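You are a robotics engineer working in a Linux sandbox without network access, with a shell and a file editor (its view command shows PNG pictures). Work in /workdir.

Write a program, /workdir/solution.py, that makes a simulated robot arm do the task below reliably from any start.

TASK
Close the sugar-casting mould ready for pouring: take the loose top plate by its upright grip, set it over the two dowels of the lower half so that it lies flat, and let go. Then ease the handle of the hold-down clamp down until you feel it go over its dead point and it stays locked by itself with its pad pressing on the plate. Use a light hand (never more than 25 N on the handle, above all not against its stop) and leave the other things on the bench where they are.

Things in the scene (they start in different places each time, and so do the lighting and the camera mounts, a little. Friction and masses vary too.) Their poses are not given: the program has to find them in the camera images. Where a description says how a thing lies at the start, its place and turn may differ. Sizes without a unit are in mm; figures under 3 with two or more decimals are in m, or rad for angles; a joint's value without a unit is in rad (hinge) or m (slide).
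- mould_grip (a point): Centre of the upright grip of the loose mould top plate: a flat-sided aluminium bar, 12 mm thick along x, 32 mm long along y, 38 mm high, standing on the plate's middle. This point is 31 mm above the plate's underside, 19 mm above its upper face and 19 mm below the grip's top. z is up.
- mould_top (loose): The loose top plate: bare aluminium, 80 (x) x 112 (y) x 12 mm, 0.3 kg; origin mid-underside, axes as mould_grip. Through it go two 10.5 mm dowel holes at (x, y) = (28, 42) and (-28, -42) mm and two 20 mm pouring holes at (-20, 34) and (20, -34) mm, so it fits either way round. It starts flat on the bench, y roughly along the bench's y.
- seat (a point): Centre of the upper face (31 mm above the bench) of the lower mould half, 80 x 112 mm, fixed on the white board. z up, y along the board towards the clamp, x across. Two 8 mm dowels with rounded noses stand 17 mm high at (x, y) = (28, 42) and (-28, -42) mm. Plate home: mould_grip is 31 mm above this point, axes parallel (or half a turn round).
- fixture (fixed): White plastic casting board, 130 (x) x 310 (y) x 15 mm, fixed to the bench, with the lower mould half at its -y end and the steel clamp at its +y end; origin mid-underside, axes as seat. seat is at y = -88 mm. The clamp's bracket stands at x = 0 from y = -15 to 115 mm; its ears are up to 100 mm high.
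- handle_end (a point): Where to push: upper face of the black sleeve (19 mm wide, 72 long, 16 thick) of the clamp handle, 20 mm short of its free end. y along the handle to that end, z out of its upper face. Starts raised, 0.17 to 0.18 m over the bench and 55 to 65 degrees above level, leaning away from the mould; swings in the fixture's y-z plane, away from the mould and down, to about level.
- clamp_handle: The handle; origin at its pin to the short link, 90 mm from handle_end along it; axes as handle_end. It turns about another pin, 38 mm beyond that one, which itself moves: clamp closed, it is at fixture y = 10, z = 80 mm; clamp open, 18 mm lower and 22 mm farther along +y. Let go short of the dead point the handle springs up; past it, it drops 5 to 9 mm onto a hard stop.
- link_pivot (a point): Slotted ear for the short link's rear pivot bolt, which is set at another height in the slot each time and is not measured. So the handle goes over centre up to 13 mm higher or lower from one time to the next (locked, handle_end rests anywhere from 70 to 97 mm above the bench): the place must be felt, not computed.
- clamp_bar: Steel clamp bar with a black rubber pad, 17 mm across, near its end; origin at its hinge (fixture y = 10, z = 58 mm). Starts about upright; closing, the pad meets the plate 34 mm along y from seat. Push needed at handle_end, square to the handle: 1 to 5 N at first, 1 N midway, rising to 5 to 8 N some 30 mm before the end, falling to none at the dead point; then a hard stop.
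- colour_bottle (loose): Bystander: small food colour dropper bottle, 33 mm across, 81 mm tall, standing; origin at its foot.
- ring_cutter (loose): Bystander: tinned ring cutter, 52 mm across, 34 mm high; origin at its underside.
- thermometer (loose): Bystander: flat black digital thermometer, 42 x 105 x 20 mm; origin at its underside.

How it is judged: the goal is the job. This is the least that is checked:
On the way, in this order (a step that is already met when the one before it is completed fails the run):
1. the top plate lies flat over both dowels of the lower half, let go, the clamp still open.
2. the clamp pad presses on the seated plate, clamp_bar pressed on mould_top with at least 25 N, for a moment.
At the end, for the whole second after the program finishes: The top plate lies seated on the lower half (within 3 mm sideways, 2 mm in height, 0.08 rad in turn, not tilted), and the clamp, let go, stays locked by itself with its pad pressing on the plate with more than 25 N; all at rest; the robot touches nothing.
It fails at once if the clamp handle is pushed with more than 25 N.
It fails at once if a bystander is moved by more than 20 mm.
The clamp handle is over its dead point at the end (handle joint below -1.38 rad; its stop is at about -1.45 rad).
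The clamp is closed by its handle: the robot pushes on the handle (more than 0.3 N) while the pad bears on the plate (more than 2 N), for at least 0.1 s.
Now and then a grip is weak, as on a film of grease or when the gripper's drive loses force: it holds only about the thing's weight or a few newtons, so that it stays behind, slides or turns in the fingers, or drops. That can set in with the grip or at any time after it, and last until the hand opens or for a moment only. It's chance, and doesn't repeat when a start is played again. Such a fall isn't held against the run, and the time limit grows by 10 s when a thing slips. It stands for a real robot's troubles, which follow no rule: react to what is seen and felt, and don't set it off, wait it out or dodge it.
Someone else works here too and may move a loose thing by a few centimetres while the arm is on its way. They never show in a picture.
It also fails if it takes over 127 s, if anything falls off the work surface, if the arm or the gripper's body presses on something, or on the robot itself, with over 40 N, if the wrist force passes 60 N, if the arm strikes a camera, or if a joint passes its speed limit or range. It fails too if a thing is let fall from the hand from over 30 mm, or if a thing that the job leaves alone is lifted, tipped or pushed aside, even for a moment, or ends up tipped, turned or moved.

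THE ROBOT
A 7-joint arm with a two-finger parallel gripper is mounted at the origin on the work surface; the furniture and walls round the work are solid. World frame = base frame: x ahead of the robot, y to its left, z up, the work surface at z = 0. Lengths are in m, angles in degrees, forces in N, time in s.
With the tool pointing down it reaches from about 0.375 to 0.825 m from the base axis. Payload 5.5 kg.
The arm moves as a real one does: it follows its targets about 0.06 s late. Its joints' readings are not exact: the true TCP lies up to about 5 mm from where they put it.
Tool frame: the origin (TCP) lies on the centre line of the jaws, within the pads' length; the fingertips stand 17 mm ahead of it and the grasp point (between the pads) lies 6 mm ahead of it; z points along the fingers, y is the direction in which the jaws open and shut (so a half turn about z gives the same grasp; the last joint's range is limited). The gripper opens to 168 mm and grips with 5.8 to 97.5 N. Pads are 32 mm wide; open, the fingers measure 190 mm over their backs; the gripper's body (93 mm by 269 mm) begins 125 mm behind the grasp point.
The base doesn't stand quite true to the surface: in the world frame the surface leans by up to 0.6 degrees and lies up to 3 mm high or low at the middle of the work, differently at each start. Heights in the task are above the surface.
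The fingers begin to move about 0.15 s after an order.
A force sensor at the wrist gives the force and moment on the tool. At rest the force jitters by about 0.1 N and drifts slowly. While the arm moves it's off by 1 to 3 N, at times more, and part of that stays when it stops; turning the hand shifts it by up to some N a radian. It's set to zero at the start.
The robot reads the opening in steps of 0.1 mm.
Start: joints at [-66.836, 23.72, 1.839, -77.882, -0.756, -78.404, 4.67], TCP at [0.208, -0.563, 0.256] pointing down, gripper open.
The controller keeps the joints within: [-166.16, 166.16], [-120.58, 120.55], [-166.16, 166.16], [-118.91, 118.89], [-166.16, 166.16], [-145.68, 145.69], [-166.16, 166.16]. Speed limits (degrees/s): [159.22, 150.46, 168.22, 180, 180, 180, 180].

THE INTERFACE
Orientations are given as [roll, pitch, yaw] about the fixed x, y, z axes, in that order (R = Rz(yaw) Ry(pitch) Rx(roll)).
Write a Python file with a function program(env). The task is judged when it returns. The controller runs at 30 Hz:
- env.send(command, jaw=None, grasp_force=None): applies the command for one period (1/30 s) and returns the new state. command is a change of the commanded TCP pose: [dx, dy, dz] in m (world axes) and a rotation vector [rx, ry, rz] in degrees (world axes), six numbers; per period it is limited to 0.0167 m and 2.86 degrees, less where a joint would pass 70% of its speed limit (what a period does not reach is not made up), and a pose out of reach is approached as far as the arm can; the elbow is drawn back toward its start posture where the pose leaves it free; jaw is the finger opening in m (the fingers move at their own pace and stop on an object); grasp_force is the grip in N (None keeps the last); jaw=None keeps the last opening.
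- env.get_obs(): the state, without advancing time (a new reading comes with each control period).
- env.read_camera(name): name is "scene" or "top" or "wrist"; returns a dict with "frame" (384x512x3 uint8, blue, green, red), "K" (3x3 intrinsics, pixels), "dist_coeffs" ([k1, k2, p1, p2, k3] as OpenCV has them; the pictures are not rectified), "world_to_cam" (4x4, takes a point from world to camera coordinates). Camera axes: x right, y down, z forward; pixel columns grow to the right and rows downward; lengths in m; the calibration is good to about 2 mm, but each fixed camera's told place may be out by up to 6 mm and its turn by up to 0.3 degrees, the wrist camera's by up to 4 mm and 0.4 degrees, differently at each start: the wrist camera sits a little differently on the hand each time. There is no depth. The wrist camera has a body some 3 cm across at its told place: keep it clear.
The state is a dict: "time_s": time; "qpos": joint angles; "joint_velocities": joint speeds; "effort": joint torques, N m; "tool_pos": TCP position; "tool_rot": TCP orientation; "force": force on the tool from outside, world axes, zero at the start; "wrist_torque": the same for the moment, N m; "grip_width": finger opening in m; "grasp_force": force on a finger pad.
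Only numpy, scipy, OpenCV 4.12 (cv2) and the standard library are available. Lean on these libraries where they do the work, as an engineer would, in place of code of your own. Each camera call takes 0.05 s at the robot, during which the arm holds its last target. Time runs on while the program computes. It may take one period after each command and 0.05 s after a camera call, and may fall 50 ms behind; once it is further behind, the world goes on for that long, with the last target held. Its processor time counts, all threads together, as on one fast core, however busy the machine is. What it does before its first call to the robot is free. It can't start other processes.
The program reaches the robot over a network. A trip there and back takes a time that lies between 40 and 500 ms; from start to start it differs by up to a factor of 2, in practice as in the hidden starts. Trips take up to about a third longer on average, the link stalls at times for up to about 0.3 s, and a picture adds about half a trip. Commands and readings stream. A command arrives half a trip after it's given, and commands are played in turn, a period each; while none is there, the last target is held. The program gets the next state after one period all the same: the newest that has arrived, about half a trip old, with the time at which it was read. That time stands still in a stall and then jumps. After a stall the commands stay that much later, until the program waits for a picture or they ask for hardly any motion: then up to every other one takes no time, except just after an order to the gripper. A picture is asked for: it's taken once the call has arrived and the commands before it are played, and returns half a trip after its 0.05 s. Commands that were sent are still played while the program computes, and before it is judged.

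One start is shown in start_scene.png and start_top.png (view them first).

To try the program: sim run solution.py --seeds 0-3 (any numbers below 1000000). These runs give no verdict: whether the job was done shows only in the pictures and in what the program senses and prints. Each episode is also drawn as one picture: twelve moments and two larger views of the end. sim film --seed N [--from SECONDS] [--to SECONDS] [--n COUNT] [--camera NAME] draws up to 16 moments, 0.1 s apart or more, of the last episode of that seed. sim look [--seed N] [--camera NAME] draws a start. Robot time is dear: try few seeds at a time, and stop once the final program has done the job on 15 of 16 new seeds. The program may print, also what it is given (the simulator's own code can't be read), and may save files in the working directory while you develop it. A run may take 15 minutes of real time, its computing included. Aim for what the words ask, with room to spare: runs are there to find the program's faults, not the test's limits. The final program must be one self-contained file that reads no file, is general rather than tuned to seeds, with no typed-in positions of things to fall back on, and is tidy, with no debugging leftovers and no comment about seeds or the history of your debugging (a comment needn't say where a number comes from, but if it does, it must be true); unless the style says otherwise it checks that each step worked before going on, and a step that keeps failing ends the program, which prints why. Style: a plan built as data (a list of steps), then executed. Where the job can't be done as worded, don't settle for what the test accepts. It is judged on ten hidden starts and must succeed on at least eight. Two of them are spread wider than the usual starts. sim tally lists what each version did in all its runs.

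View /workdir/start_scene.png

View /workdir/start_top.png

```bash
cd /workdir; ls -la; sim --help; sim run --help; sim look --help; sim film --help; nproc; python3 -c "import cv2,scipy,numpy;print(cv2.__version__,scipy.__version__,numpy.__version__)"
```

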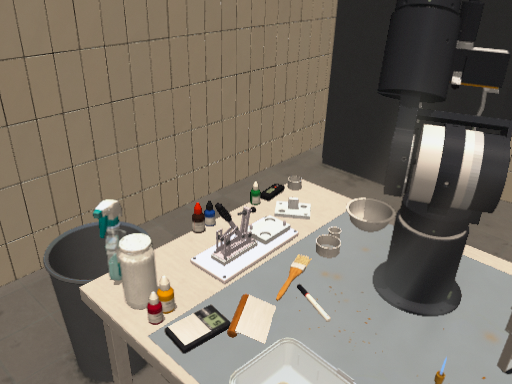

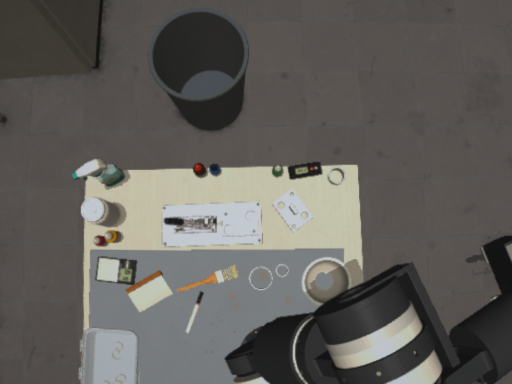

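```text
total 468
drwxr-xr-x  3 agent agent   4096 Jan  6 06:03 .
drwxr-xr-x 23 root  root    4096 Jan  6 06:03 ..
drwxr-xr-x  2 agent agent   4096 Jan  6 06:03 pics
-rw-r--r--  1 agent agent 266780 Jan  1  1970 start_scene.png
-rw-r--r--  1 agent agent 194430 Jan  1  1970 start_top.png
usage: sim [-h] {run,look,film,tally} ...

positional arguments:
  {run,look,film,tally}

options:
  -h, --help            show this help message and exit
usage: sim run [-h] [--seeds SEEDS] [--film] program

positional arguments:
  program

options:
  -h, --help     show this help message and exit
  --seeds SEEDS
  --film
usage: sim look [-h] [--seed SEED] [--camera CAMERA]

options:
  -h, --help       show this help message and exit
  --seed SEED
  --camera CAMERA
usage: sim film [-h] [--seed SEED] [--from START] [--to STOP] [--n N]
                [--camera CAMERA]

options:
  -h, --help       show this help message and exit
  --seed SEED
  --from START
  --to STOP
  --n N
  --camera CAMERA
4
4.12.0 1.16.1 2.3.5
```

```bash
cd /workdir; for s in 0 1 2 3 4 5; do sim look --seed $s --camera top; done; sim look --seed 0 --camera wrist; sim look --seed 0; ls pics; sim tally
```

```text
picture: /workdir/pics/look_1.png
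picture: /workdir/pics/look_2.png
picture: /workdir/pics/look_3.png
picture: /workdir/pics/look_4.png
picture: /workdir/pics/look_5.png
picture: /workdir/pics/look_6.png
picture: /workdir/pics/look_7.png
picture: /workdir/pics/look_8.png
look_1.png
look_2.png
look_3.png
look_4.png
look_5.png
look_6.png
look_7.png
look_8.png
no runs yet
```

```bash
cd /workdir; python3 -c "
import cv2,numpy as np
im=[cv2.imread(f'pics/look_{i}.png') for i in range(1,9)]
print([i.shape for i in im])
cv2.imwrite('m.png',np.vstack([np.hstack(im[0:3]),np.hstack(im[3:6])]))
"
```

View /workdir/m.png

View /workdir/pics/look_7.png

```text
[(384, 512, 3), (384, 512, 3), (384, 512, 3), (384, 512, 3), (384, 512, 3), (384, 512, 3), (384, 512, 3), (384, 512, 3)]
```

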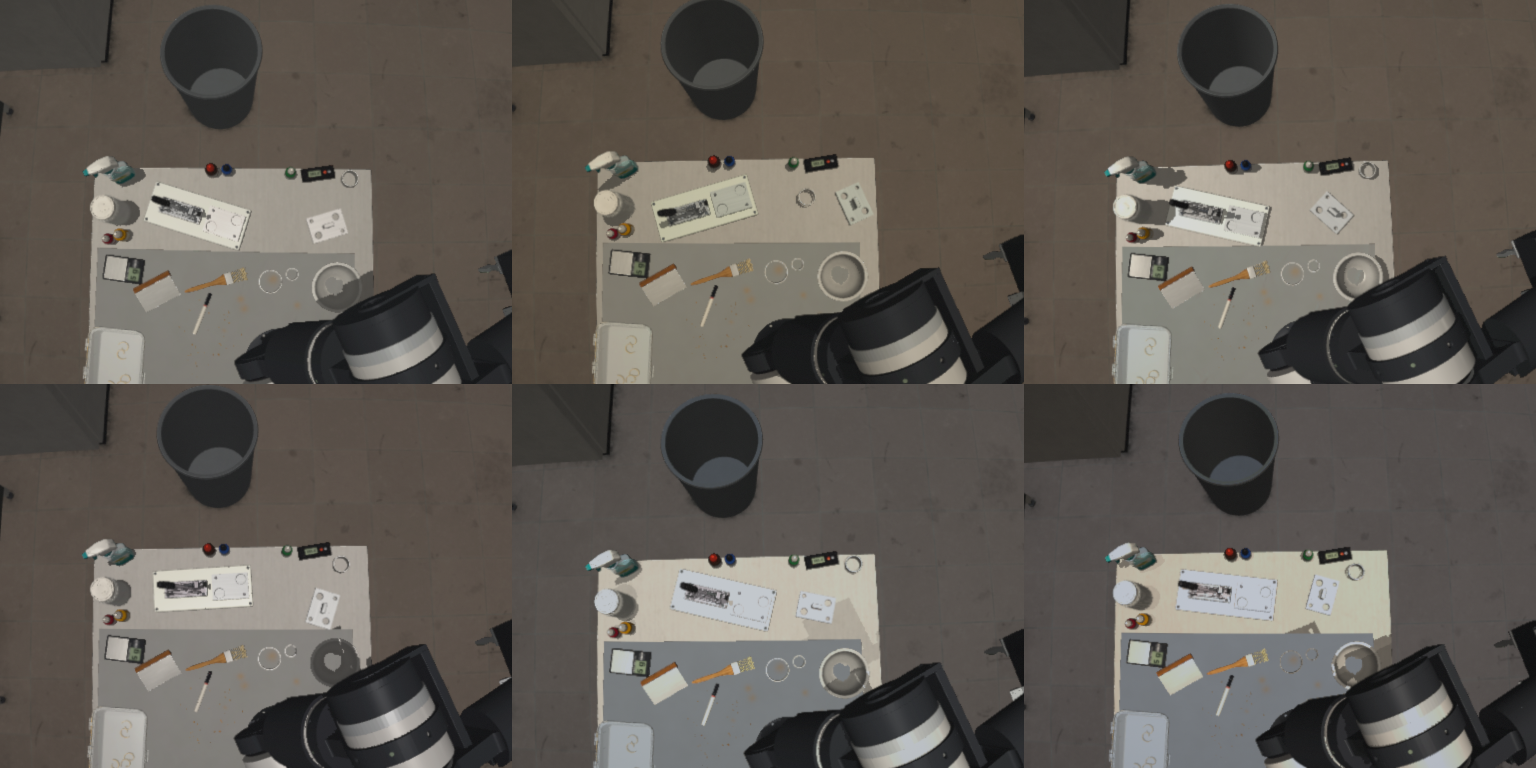

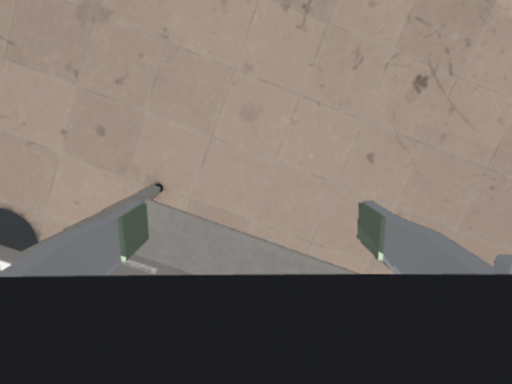

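```bash
cd /workdir; mkdir -p dev data; cat > dev/p0.py <<'E'
import numpy as np, pickle, time
def program(env):
    np.set_printoptions(precision=4,suppress=True)
    o=env.get_obs(); print(o)
    for n in ("scene","top","wrist"):
        c=env.read_camera(n)
        print(n,{k:v for k,v in c.items() if k!='frame'}); print(np.linalg.inv(c['world_to_cam'])); print(env.get_obs()['time_s'])
    for i in range(25):
        o=env.send([0,0,0.003 if i<5 else 0,0,0,0]); print(i,o['time_s'],o['tool_pos'],o['force'])
E
sim run dev/p0.py --seeds 0
```

```text
seed 0: ran (3.23 s)
  peaks (forces smoothed over 0.04 s; joint_speed as a share of its limit): {'wrist_N': 2.12, 'joint_speed': 0.07}
  printed:
    {'time_s': 0.0, 'qpos': array([-66.8356,  23.7527,   1.8424, -77.9081,  -0.752 , -78.404 ,
             4.6699]), 'joint_velocities': array([-0.0592, -0.0234, -0.0519, -0.0007,  0.0197,  0.0855,  0.011 ]), 'effort': array([ -0.2379, -69.7848,  -3.6332,  29.0957,  -1.7656,   0.021 ,
             0.0148]), 'tool_pos': array([ 0.2084, -0.5624,  0.255 ]), 'tool_rot': array([-179.9988,    0.0532,  -69.6672]), 'force': array([0., 0., 0.]), 'wrist_torque': array([-0.002 , -0.0013, -0.003 ]), 'grasp_force': 0.0, 'grip_width': 0.167692}
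    scene {'K': array([[450.6302,   0.    , 253.498 ],
           [  0.    , 450.6302, 190.0788],
           [  0.    ,   0.    ,   1.    ]]), 'dist_coeffs': array([-0.0337,  0.    ,  0.    ,  0.    ,  0.    ]), 'world_to_cam': array([[-0.7674, -0.6406, -0.0273,  0.3897],
           [-0.2701,  0.3617, -0.8923,  0.2209],
           [ 0.5814, -0.6774, -0.4506,  1.1343],
           [ 0.    ,  0.    ,  0.    ,  1.    ]])}
    [[-0.7674 -0.2701  0.5814 -0.3008]
     [-0.6406  0.3617 -0.6774  0.9381]
     [-0.0273 -0.8923 -0.4506  0.719 ]
     [ 0.      0.      0.      1.    ]]
    0.2417
    top {'K': array([[464.1742,   0.    , 254.3577],
           [  0.    , 464.1742, 195.1896],
           [  0.    ,   0.    ,   1.    ]]), 'dist_coeffs': array([-0.1598,  0.    ,  0.    ,  0.    ,  0.    ]), 'world_to_cam': array([[ 0.0026, -1.    , -0.0035,  0.077 ],
           [-0.991 , -0.0021, -0.1336,  0.5125],
           [ 0.1336,  0.0039, -0.991 ,  1.3783],
           [ 0.    ,  0.    ,  0.    ,  1.    ]])}
    [[ 0.0026 -0.991   0.1336  0.3236]
     [-1.     -0.0021  0.0039  0.0728]
     [-0.0035 -0.1336 -0.991   1.4347]
     [ 0.      0.      0.      1.    ]]
    0.5667
    wrist {'K': array([[306.8816,   0.    , 257.78  ],
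           [  0.    , 306.8816, 190.1555],
           [  0.    ,   0.    ,   1.    ]]), 'dist_coeffs': array([0.0195, 0.    , 0.    , 0.    , 0.    ]), 'world_to_cam': array([[-0.9374, -0.3483, -0.0011, -0.0046],
           [-0.3418,  0.9194,  0.1945,  0.5629],
           [-0.0668,  0.1827, -0.9809,  0.5957],
           [ 0.    ,  0.    ,  0.    ,  1.    ]])}
    [[-0.9374 -0.3418 -0.0668  0.2279]
     [-0.3483  0.9194  0.1827 -0.628 ]
     [-0.0011  0.1945 -0.9809  0.4748]
     [ 0.      0.      0.      1.    ]]
    0.9083
    0 0.9417 [ 0.2084 -0.5624  0.255 ] [-0.0875 -0.2814  0.0304]
    1 0.975 [ 0.2084 -0.5624  0.255 ] [ 0.0901  0.0464 -0.1014]
    2 1.0083 [ 0.2084 -0.5624  0.255 ] [ 0.0575 -0.0298 -0.1117]
    3 1.0417 [ 0.2084 -0.5624  0.255 ] [-0.0454 -0.0631  0.203 ]
    4 1.075 [ 0.2084 -0.5624  0.255 ] [-0.1575 -0.0811 -0.0637]
    5 1.1083 [ 0.2084 -0.5624  0.255 ] [ 0.1102 -0.0368 -0.0596]
    6 1.1417 [ 0.2084 -0.5624  0.255 ] [ 0.2709 -0.4711 -1.233 ]
    7 1.1667 [ 0.2083 -0.5622  0.2554] [ 0.288  -0.4323 -1.6035]
    8 1.2083 [ 0.2079 -0.5613  0.2571] [ 0.2317  0.8696 -2.2222]
    9 1.2417 [ 0.2077 -0.561   0.2596] [-1.2156  0.9035 -1.6368]
    10 1.275 [ 0.2079 -0.5611  0.2629] [-0.7427  0.2452 -0.648 ]
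    11 1.3083 [ 0.2084 -0.5617  0.2664] [-1.5462  1.2015  1.052 ]
    12 1.3417 [ 0.2092 -0.5629  0.2692] [-0.1157 -0.1814  1.3859]
    13 1.375 [ 0.2099 -0.5637  0.2708] [ 0.3644 -0.3878  1.0884]
    14 1.4083 [ 0.2101 -0.5638  0.2714] [ 0.1006  1.2146 -0.5879]
    15 1.4417 [ 0.2101 -0.5637  0.2716] [ 0.1117  0.6166 -0.1551]
    16 1.475 [ 0.21   -0.5637  0.2717] [-0.1156  0.4067 -0.3984]
    17 1.5083 [ 0.2098 -0.5637  0.2717] [ 0.1862  0.4659 -0.5912]
    18 1.5417 [ 0.2096 -0.5638  0.2717] [-0.0572  0.3141 -0.39  ]
    19 1.575 [ 0.2095 -0.5638  0.2717] [-0.1506  0.3998 -0.2798]
    20 1.6083 [ 0.2094 -0.5638  0.2717] [-0.061   0.4997 -0.3054]
    21 1.6417 [ 0.2093 -0.5638  0.2717] [ 0.2118  0.1005 -0.0926]
    22 1.675 [ 0.2092 -0.5638  0.2717] [-0.0674  0.2254 -0.1778]
    23 1.7 [ 0.2091 -0.5637  0.2716] [-0.0294  0.1522 -0.3738]
    24 1.7417 [ 0.209  -0.5635  0.2714] [ 0.1438  0.3776 -0.1962]
seed 0 drawn, picture: /workdir/pics/film_1_0.png
1 run
```

```bash
cd /workdir; cat > dev/p1.py <<'E'
import numpy as np, pickle, time
from scipy.spatial.transform import Rotation as Rot
def program(env):
    np.set_printoptions(precision=4,suppress=True)
    o=env.get_obs()
    S=dict(p=o['tool_pos'].copy(),R=Rot.from_euler('xyz',o['tool_rot'],degrees=True)); log=[]; pics=[]
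    def send(d,jaw=None):
        o=env.send(d,jaw=jaw); log.append((S['p'].copy(),o)); return o
    def move(p,yaw,jaw=None,pitch=0,roll=180):
        R=Rot.from_euler('xyz',[roll,pitch,yaw],degrees=True)
        dp=np.array(p)-S['p']; dr=(R*S['R'].inv()).as_rotvec(degrees=True)
        n=int(30*max(np.linalg.norm(dp)/0.15,np.linalg.norm(dr)/35,0.8))
        t=np.linspace(0,1,n+1); s=t**3*(10-15*t+6*t*t)
        for ds in np.diff(s):
            S['p']=S['p']+dp*ds; send(np.r_[dp*ds,dr*ds],jaw)
        S['R']=R
        for i in range(20): o=send(np.zeros(6))
    def pic(n='wrist'):
        c=env.read_camera(n); o=send(np.zeros(6)); c['obs']=o; c['name']=n; pics.append(c)
        print(n,o['time_s'],S['p'],o['tool_pos'],o['tool_rot'],o['qpos'].round(0),o['force'])
    pic('top');pic('scene')
    move([0.47,-0.10,0.25],-90,jaw=0.05); pic()
    move([0.47,-0.13,0.12],-90); pic()
    move([0.47,-0.13,0.12],-20); pic()
    move([0.47,0.10,0.22],-90); pic()
    move([0.47,0.09,0.13],-90); pic()
    move([0.47,0.09,0.22],-90,jaw=0.0)
    move([0.50,0.28,0.23],-90); pic(); pic('scene')
    move([0.50,0.23,0.23],0,jaw=0.16); pic()
    move([0.53,0.23,0.22],0,pitch=30); pic()
    pickle.dump((pics,log),open('data/p1.pkl','wb'))
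E
sim run dev/p1.py --seeds 0; ls data
```

```text
seed 0: ran (26.17 s)
  peaks (forces smoothed over 0.04 s; joint_speed as a share of its limit): {'wrist_N': 2.66, 'joint_speed': 0.51}
  printed:
    top 0.2667 [ 0.2084 -0.5624  0.255 ] [ 0.2084 -0.5624  0.255 ] [-179.9988    0.0527  -69.6668] [-67.  24.   2. -78.  -1. -78.   5.] [-0.0258 -0.1123 -0.0574]
    scene 0.6417 [ 0.2084 -0.5624  0.255 ] [ 0.2084 -0.5624  0.255 ] [-179.9991    0.0529  -69.6673] [-67.  24.   2. -78.  -1. -78.   5.] [-0.0933 -0.0162  0.0929]
    wrist 5.2167 [ 0.47 -0.1   0.25] [ 0.47   -0.1004  0.2505] [179.9895  -0.0745 -90.013 ] [-10.   9.   4. -98.  -1. -73.  84.] [ 2.4955 -1.266  -0.1435]
    wrist 7.125 [ 0.47 -0.13  0.12] [ 0.4704 -0.1304  0.1218] [-179.8742   -0.0899  -90.0068] [  -9.   18.   -1. -106.    0.  -55.   79.] [ 2.4904 -1.0694 -0.1221]
    wrist 10.1667 [ 0.47 -0.13  0.12] [ 0.4705 -0.1305  0.1205] [179.9922  -0.1381 -20.0068] [ -12.   17.    2. -107.   -1.  -55.   10.] [-7.6775 -1.7608  0.1498]
    wrist 13.2083 [0.47 0.1  0.22] [0.4702 0.0997 0.221 ] [-179.946    -0.0426  -90.0307] [ 20.  12.  -3. -99.   1. -69. 106.] [ 3.1571 -1.0299 -0.0741]
    wrist 15.0417 [0.47 0.09 0.13] [0.4696 0.0882 0.1301] [179.9338  -0.0815 -90.161 ] [  20.   18.   -5. -106.    2.  -56.  104.] [ 2.6406 -1.1416 -0.3696]
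    wrist 18.825 [0.5  0.28 0.23] [0.5002 0.2797 0.2309] [-179.9595   -0.0593  -90.0028] [ 32.  21.   2. -85.  -1. -74. 124.] [ 2.8106 -0.9943 -0.2659]
    scene 19.2 [0.5  0.28 0.23] [0.5    0.2798 0.2305] [179.996   -0.0576 -89.9928] [ 32.  21.   2. -85.  -1. -74. 124.] [ 3.1705 -1.343  -0.1958]
    wrist 22.8083 [0.5  0.23 0.23] [0.5    0.2296 0.2305] [179.9789  -0.0567  -0.0092] [ 25.  18.   5. -90.  -2. -72.  31.] [-9.5536 -4.0431 -0.2921]
    wrist 24.6833 [0.53 0.23 0.22] [0.5301 0.2299 0.2208] [-179.9915   29.904     0.0178] [  13.   47.   17.  -49.    1. -112.   28.] [-9.2158 -3.6456  3.9921]
seed 0 drawn, picture: /workdir/pics/film_2_0.png
1 run
p1.pkl
```

```bash
cd /workdir; python3 -c "
import cv2,numpy as np,pickle
pics,log=pickle.load(open('data/p1.pkl','rb'))
im=[cv2.resize(p['frame'],None,fx=2,fy=2,interpolation=cv2.INTER_CUBIC) for p in pics]
cv2.imwrite('m.png',np.vstack([np.hstack([im[2][:560],im[3][:560]]),np.hstack([im[4][:560],im[5][:560]])]))
cv2.imwrite('m2.png',np.vstack([np.hstack([im[6][:560],im[7][:560]]),np.hstack([im[9][:560],im[10][:560]])]))
cv2.imwrite('m3.png',np.hstack([im[1],im[8]]))
"
```

View /workdir/m.png

View /workdir/m2.png

View /workdir/m3.png

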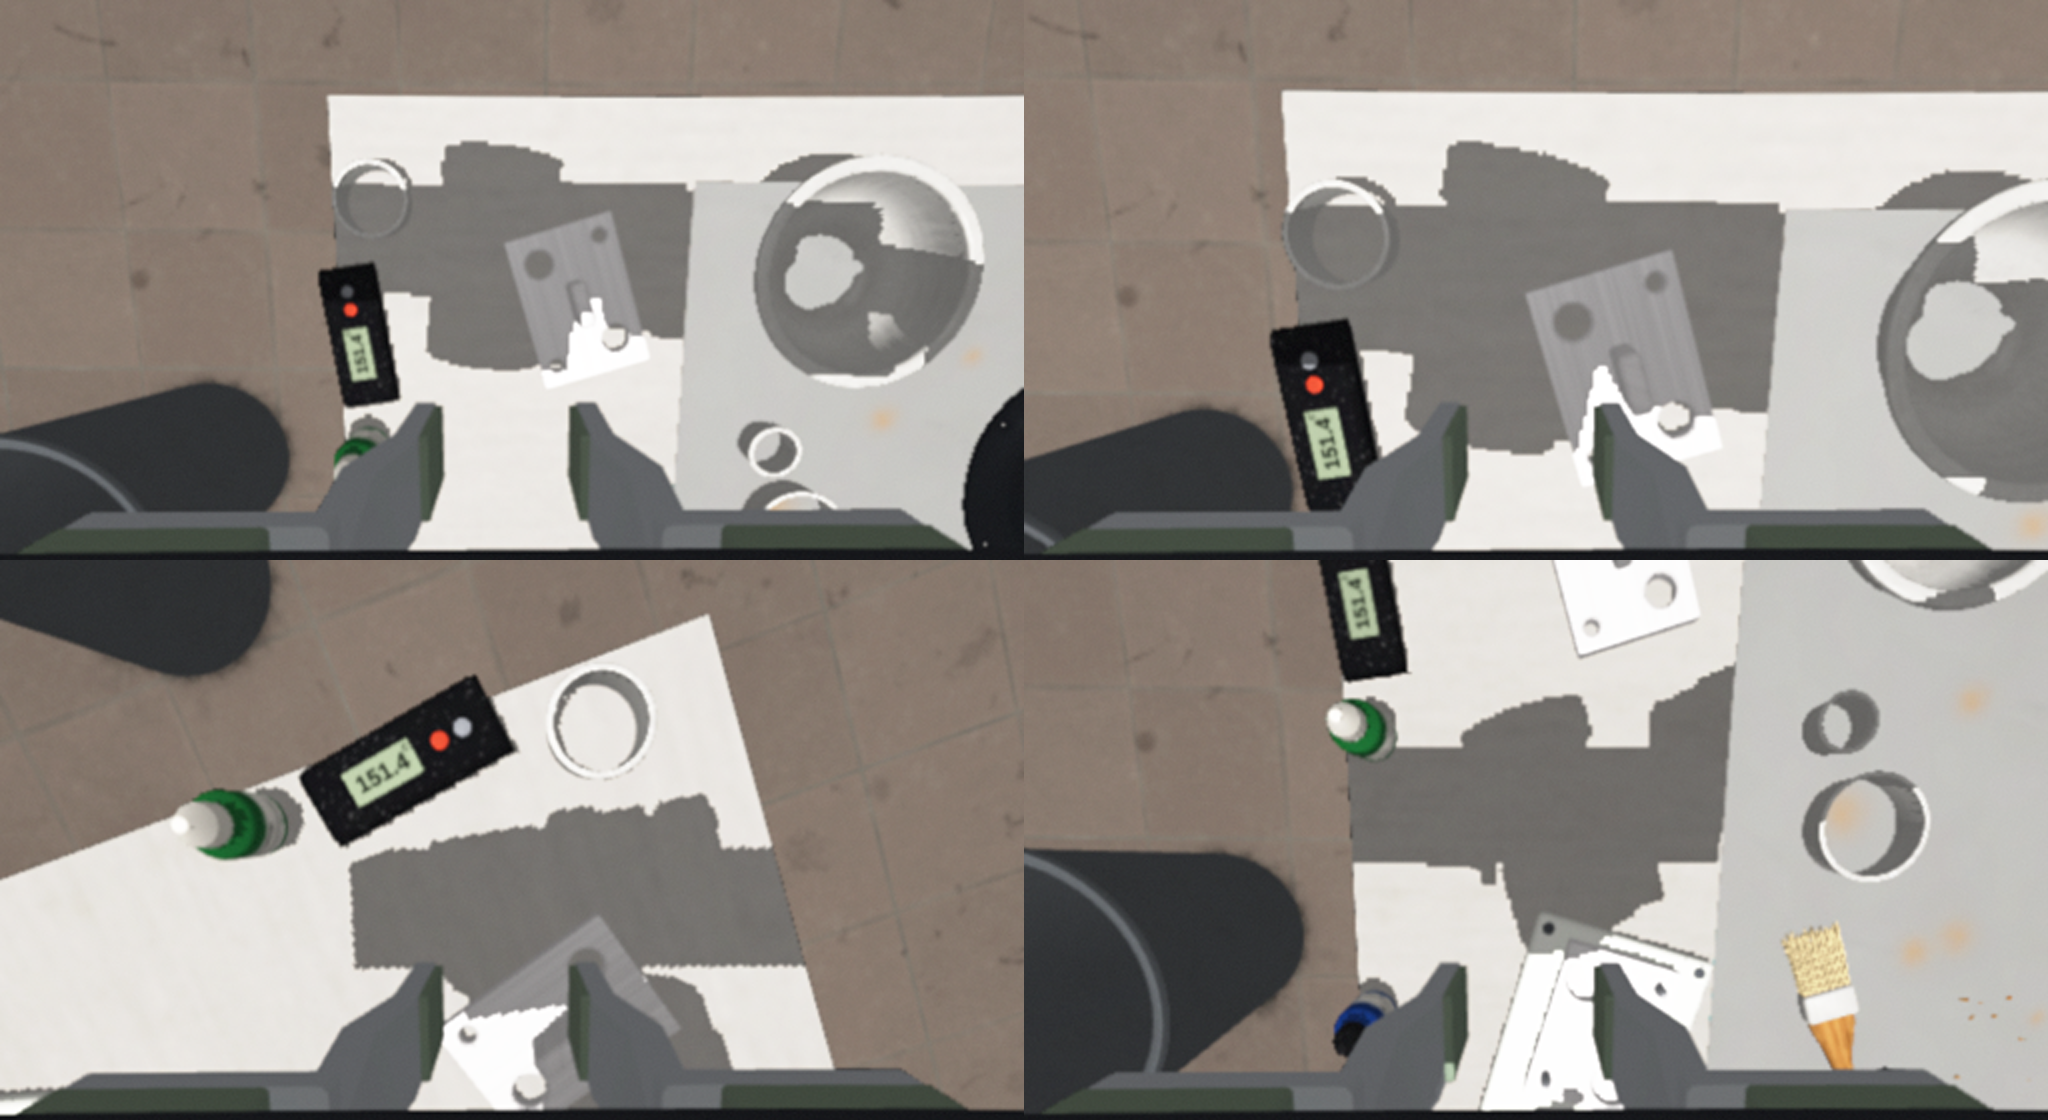

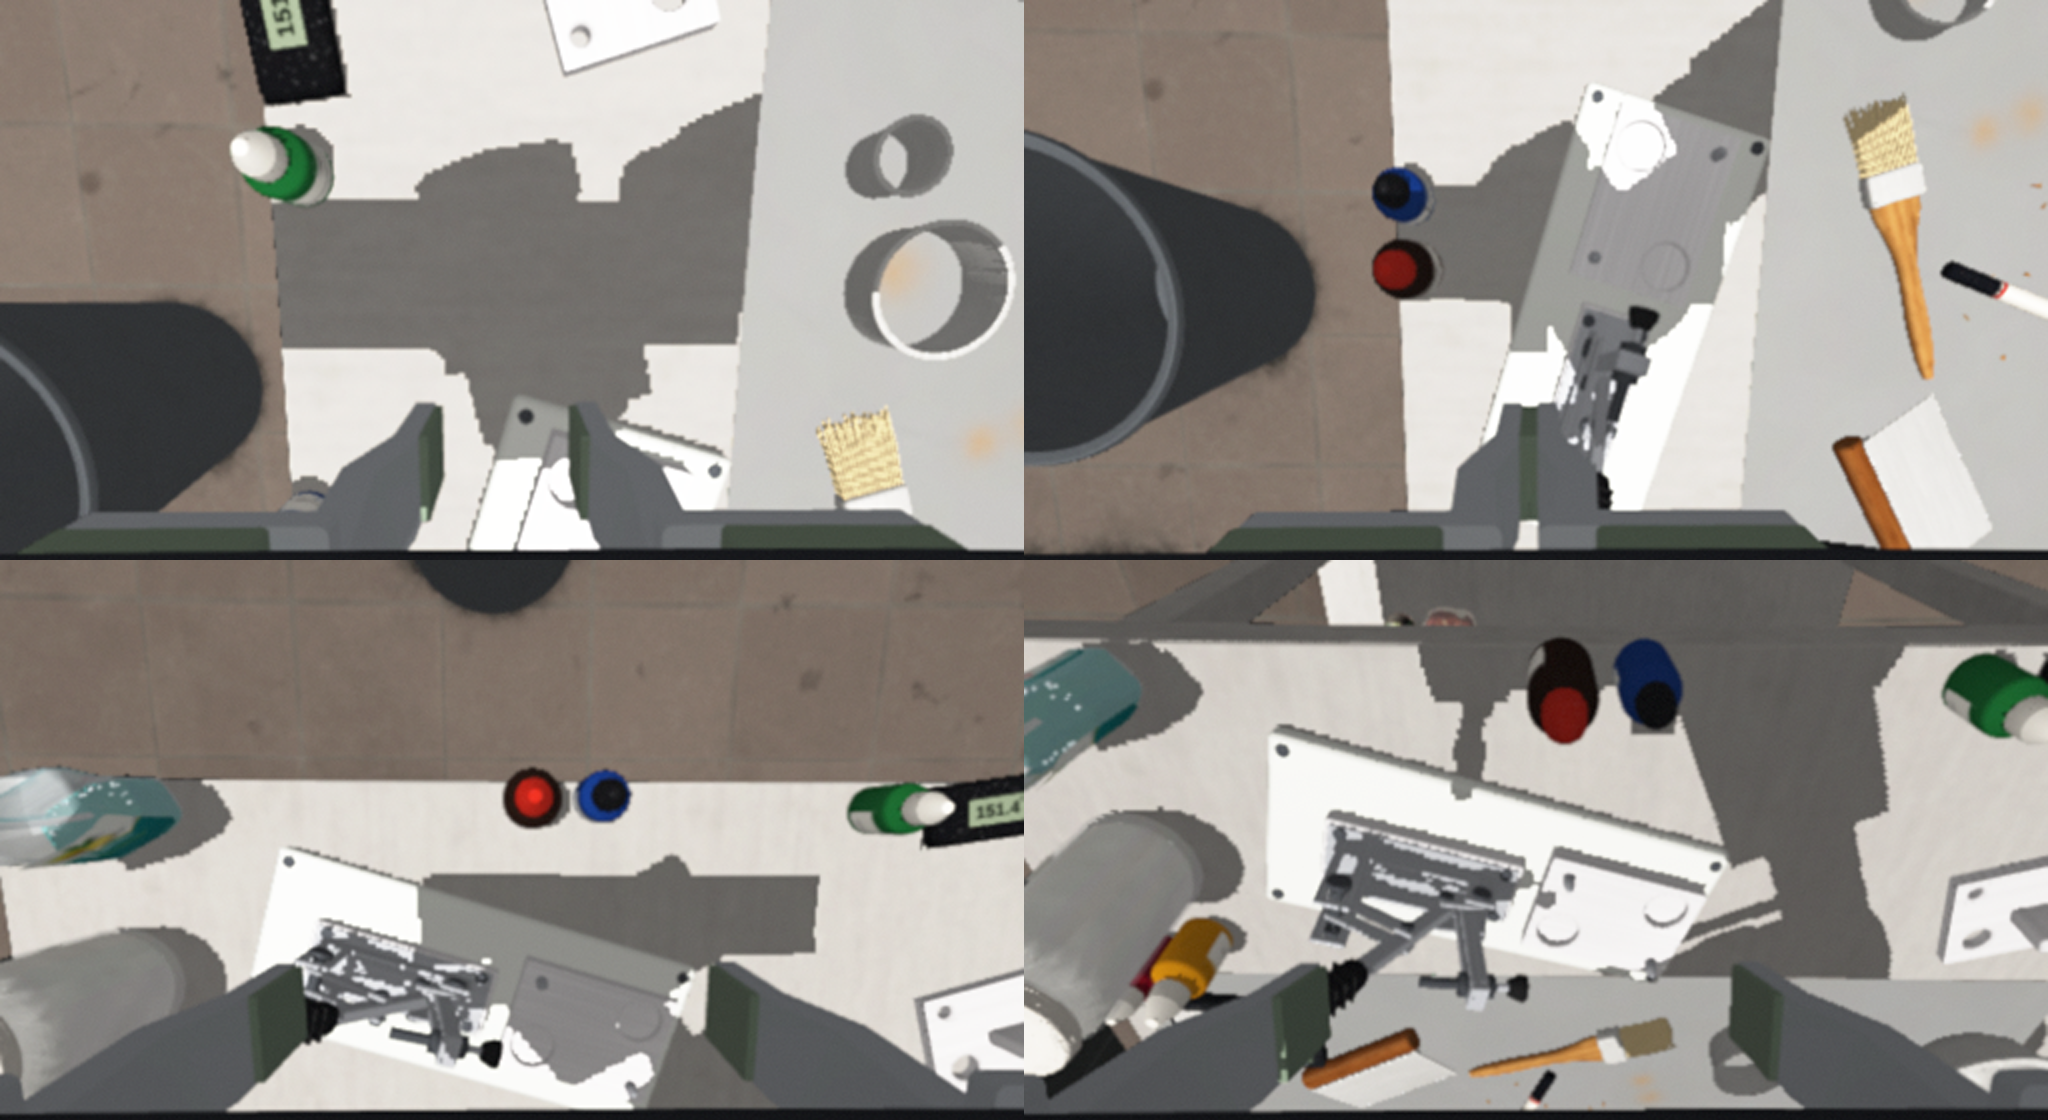

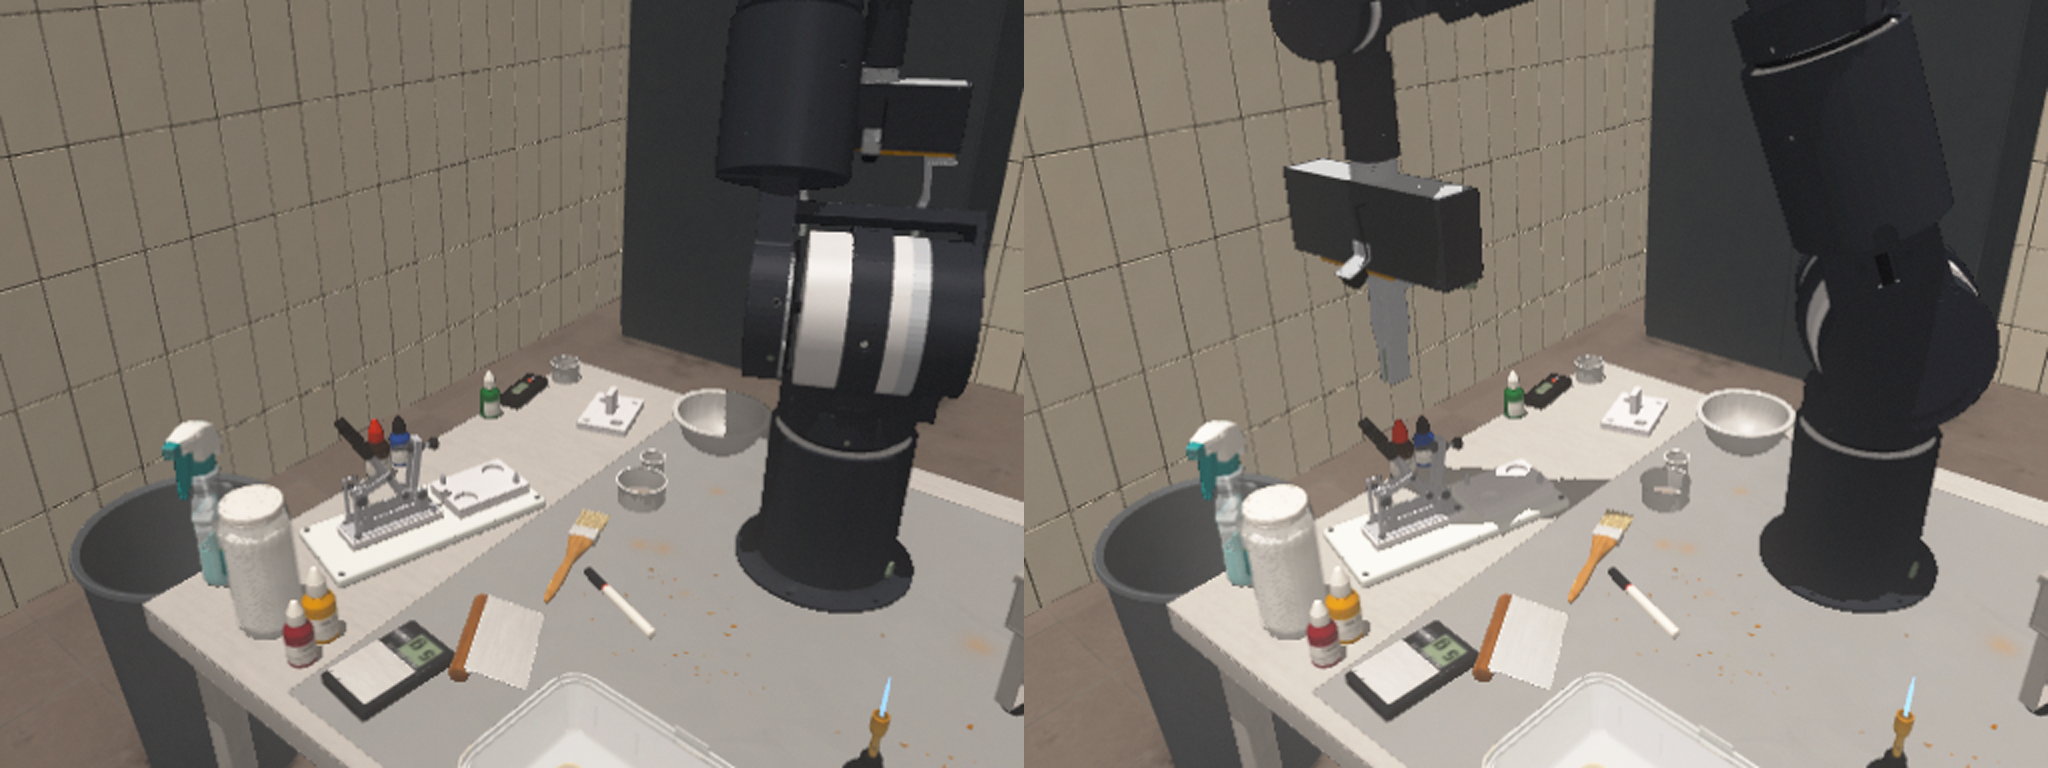

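```bash
cd /workdir; cat > dev/vis.py <<'E'
import cv2, numpy as np
from scipy.optimize import least_squares
from scipy.ndimage import map_coordinates
from scipy.spatial.transform import Rotation as Rot
MM=1e-3
def pose(xyz=(0,0,0),yaw=0.0,rot=None):
    T=np.eye(4); T[:3,3]=xyz
    T[:3,:3]=(Rot.from_euler('z',yaw,degrees=True) if rot is None else rot).as_matrix()
    return T
def apply(T,p): return np.asarray(p)@T[:3,:3].T+T[:3,3]
def bird(c,T,lo,hi,cell):
    H=c['world_to_cam'][:3]@T@np.array([[cell,0,lo[0]],[0,cell,lo[1]],[0,0,0],[0,0,1]])
    size=tuple(int(round((h-l)/cell))+1 for l,h in zip(lo,hi))
    m=cv2.initUndistortRectifyMap(c['K'],c['dist_coeffs'],np.linalg.inv(H),np.eye(3),size,cv2.CV_32FC1)
    return cv2.remap(c['frame'],*m,cv2.INTER_CUBIC)
def proj(c,p):
    return cv2.projectPoints(apply(c['world_to_cam'],p).reshape(-1,3),np.zeros(3),np.zeros(3),c['K'],c['dist_coeffs'])[0][:,0]
def back(c,uv,z):
    n=cv2.undistortPoints(np.array(uv,float).reshape(-1,1,2),c['K'],c['dist_coeffs'])[:,0]
    C=np.linalg.inv(c['world_to_cam']); d=np.c_[n,np.ones(len(n))]@C[:3,:3].T
    return C[:3,3]+d*((z-C[2,3])/d[:,2])[:,None]
E
cat > dev/t1.py <<'E'
import sys; sys.path.insert(0,'dev')
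from vis import *
import pickle
np.set_printoptions(precision=4,suppress=True)
pics,log=pickle.load(open('data/p1.pkl','rb'))
for p in pics:
    if p['name']=='wrist':
        o=p['obs'];T=pose(o['tool_pos'],rot=Rot.from_euler('xyz',o['tool_rot'],degrees=True))
        M=np.linalg.inv(T)@np.linalg.inv(p['world_to_cam']); print(M[:3,3],Rot.from_matrix(M[:3,:3]).as_euler('xyz',degrees=True))
s=back(pics[10],np.array([[1282-1024,749-560],[1277-1024,893-560],[1716-1024,866-560]])/2-.25,0.015); print(s, np.linalg.norm(s[0]-s[1]),np.linalg.norm(s[0]-s[2]))
c=(s[1]+s[2])/2; d=s[0]-s[2]; yaw=np.degrees(np.arctan2(d[1],d[0]))-90; print(c,yaw)
ims=[]
for i in (0,7,9,10):
    ims.append(bird(pics[i],pose(c,yaw),(-.1,-.18),(.1,.18),0.0004))
cv2.imwrite('m.png',np.hstack(ims))
ims=[]
for i in (1,8,10):
    T=pose([c[0],c[1],0],yaw)@np.array([[0,0,-1,0],[1,0,0,0],[0,-1,0,0],[0,0,0,1.]])
    im=bird(pics[i],T,(-.16,-.22),(.18,0),0.0004)
    for y in range(-160,181,20):
        u=int((y+160)/.4); cv2.line(im,(u,0),(u,550),(0,0,255) if y%100==0 else (0,200,200),1)
    for z in range(0,221,20):
        v=int((220-z)/.4); cv2.line(im,(0,v),(850,v),(0,0,255) if z%100==0 else (0,200,200),1)
    ims.append(im)
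cv2.imwrite('m2.png',np.hstack([ims[0],ims[2]]))
E
python3 dev/t1.py
```

View /workdir/m.png

View /workdir/m2.png

```text
[ 0.0681  0.0045 -0.2199] [-11.164   -0.0675  89.9468]
[ 0.0681  0.0046 -0.2195] [-11.1826  -0.0186  89.9484]
[ 0.068   0.0044 -0.2201] [-11.1424  -0.0761  89.9384]
[ 0.0681  0.0045 -0.2197] [-11.1635  -0.0462  89.9778]
[ 0.068   0.0044 -0.2198] [-11.1675  -0.055   89.9403]
[ 0.0681  0.0045 -0.2203] [-11.1697  -0.1033  89.9476]
[ 0.0679  0.0045 -0.2202] [-11.1403  -0.0831  89.9392]
[ 0.0669  0.0037 -0.2213] [-11.0176  -0.0609  89.8741]
[[0.5384 0.3858 0.015 ]
 [0.4284 0.4197 0.015 ]
 [0.4532 0.1019 0.015 ]] 0.1151760633164973 0.2963337867626904
[0.4408 0.2608 0.015 ] -16.71680176843506
```

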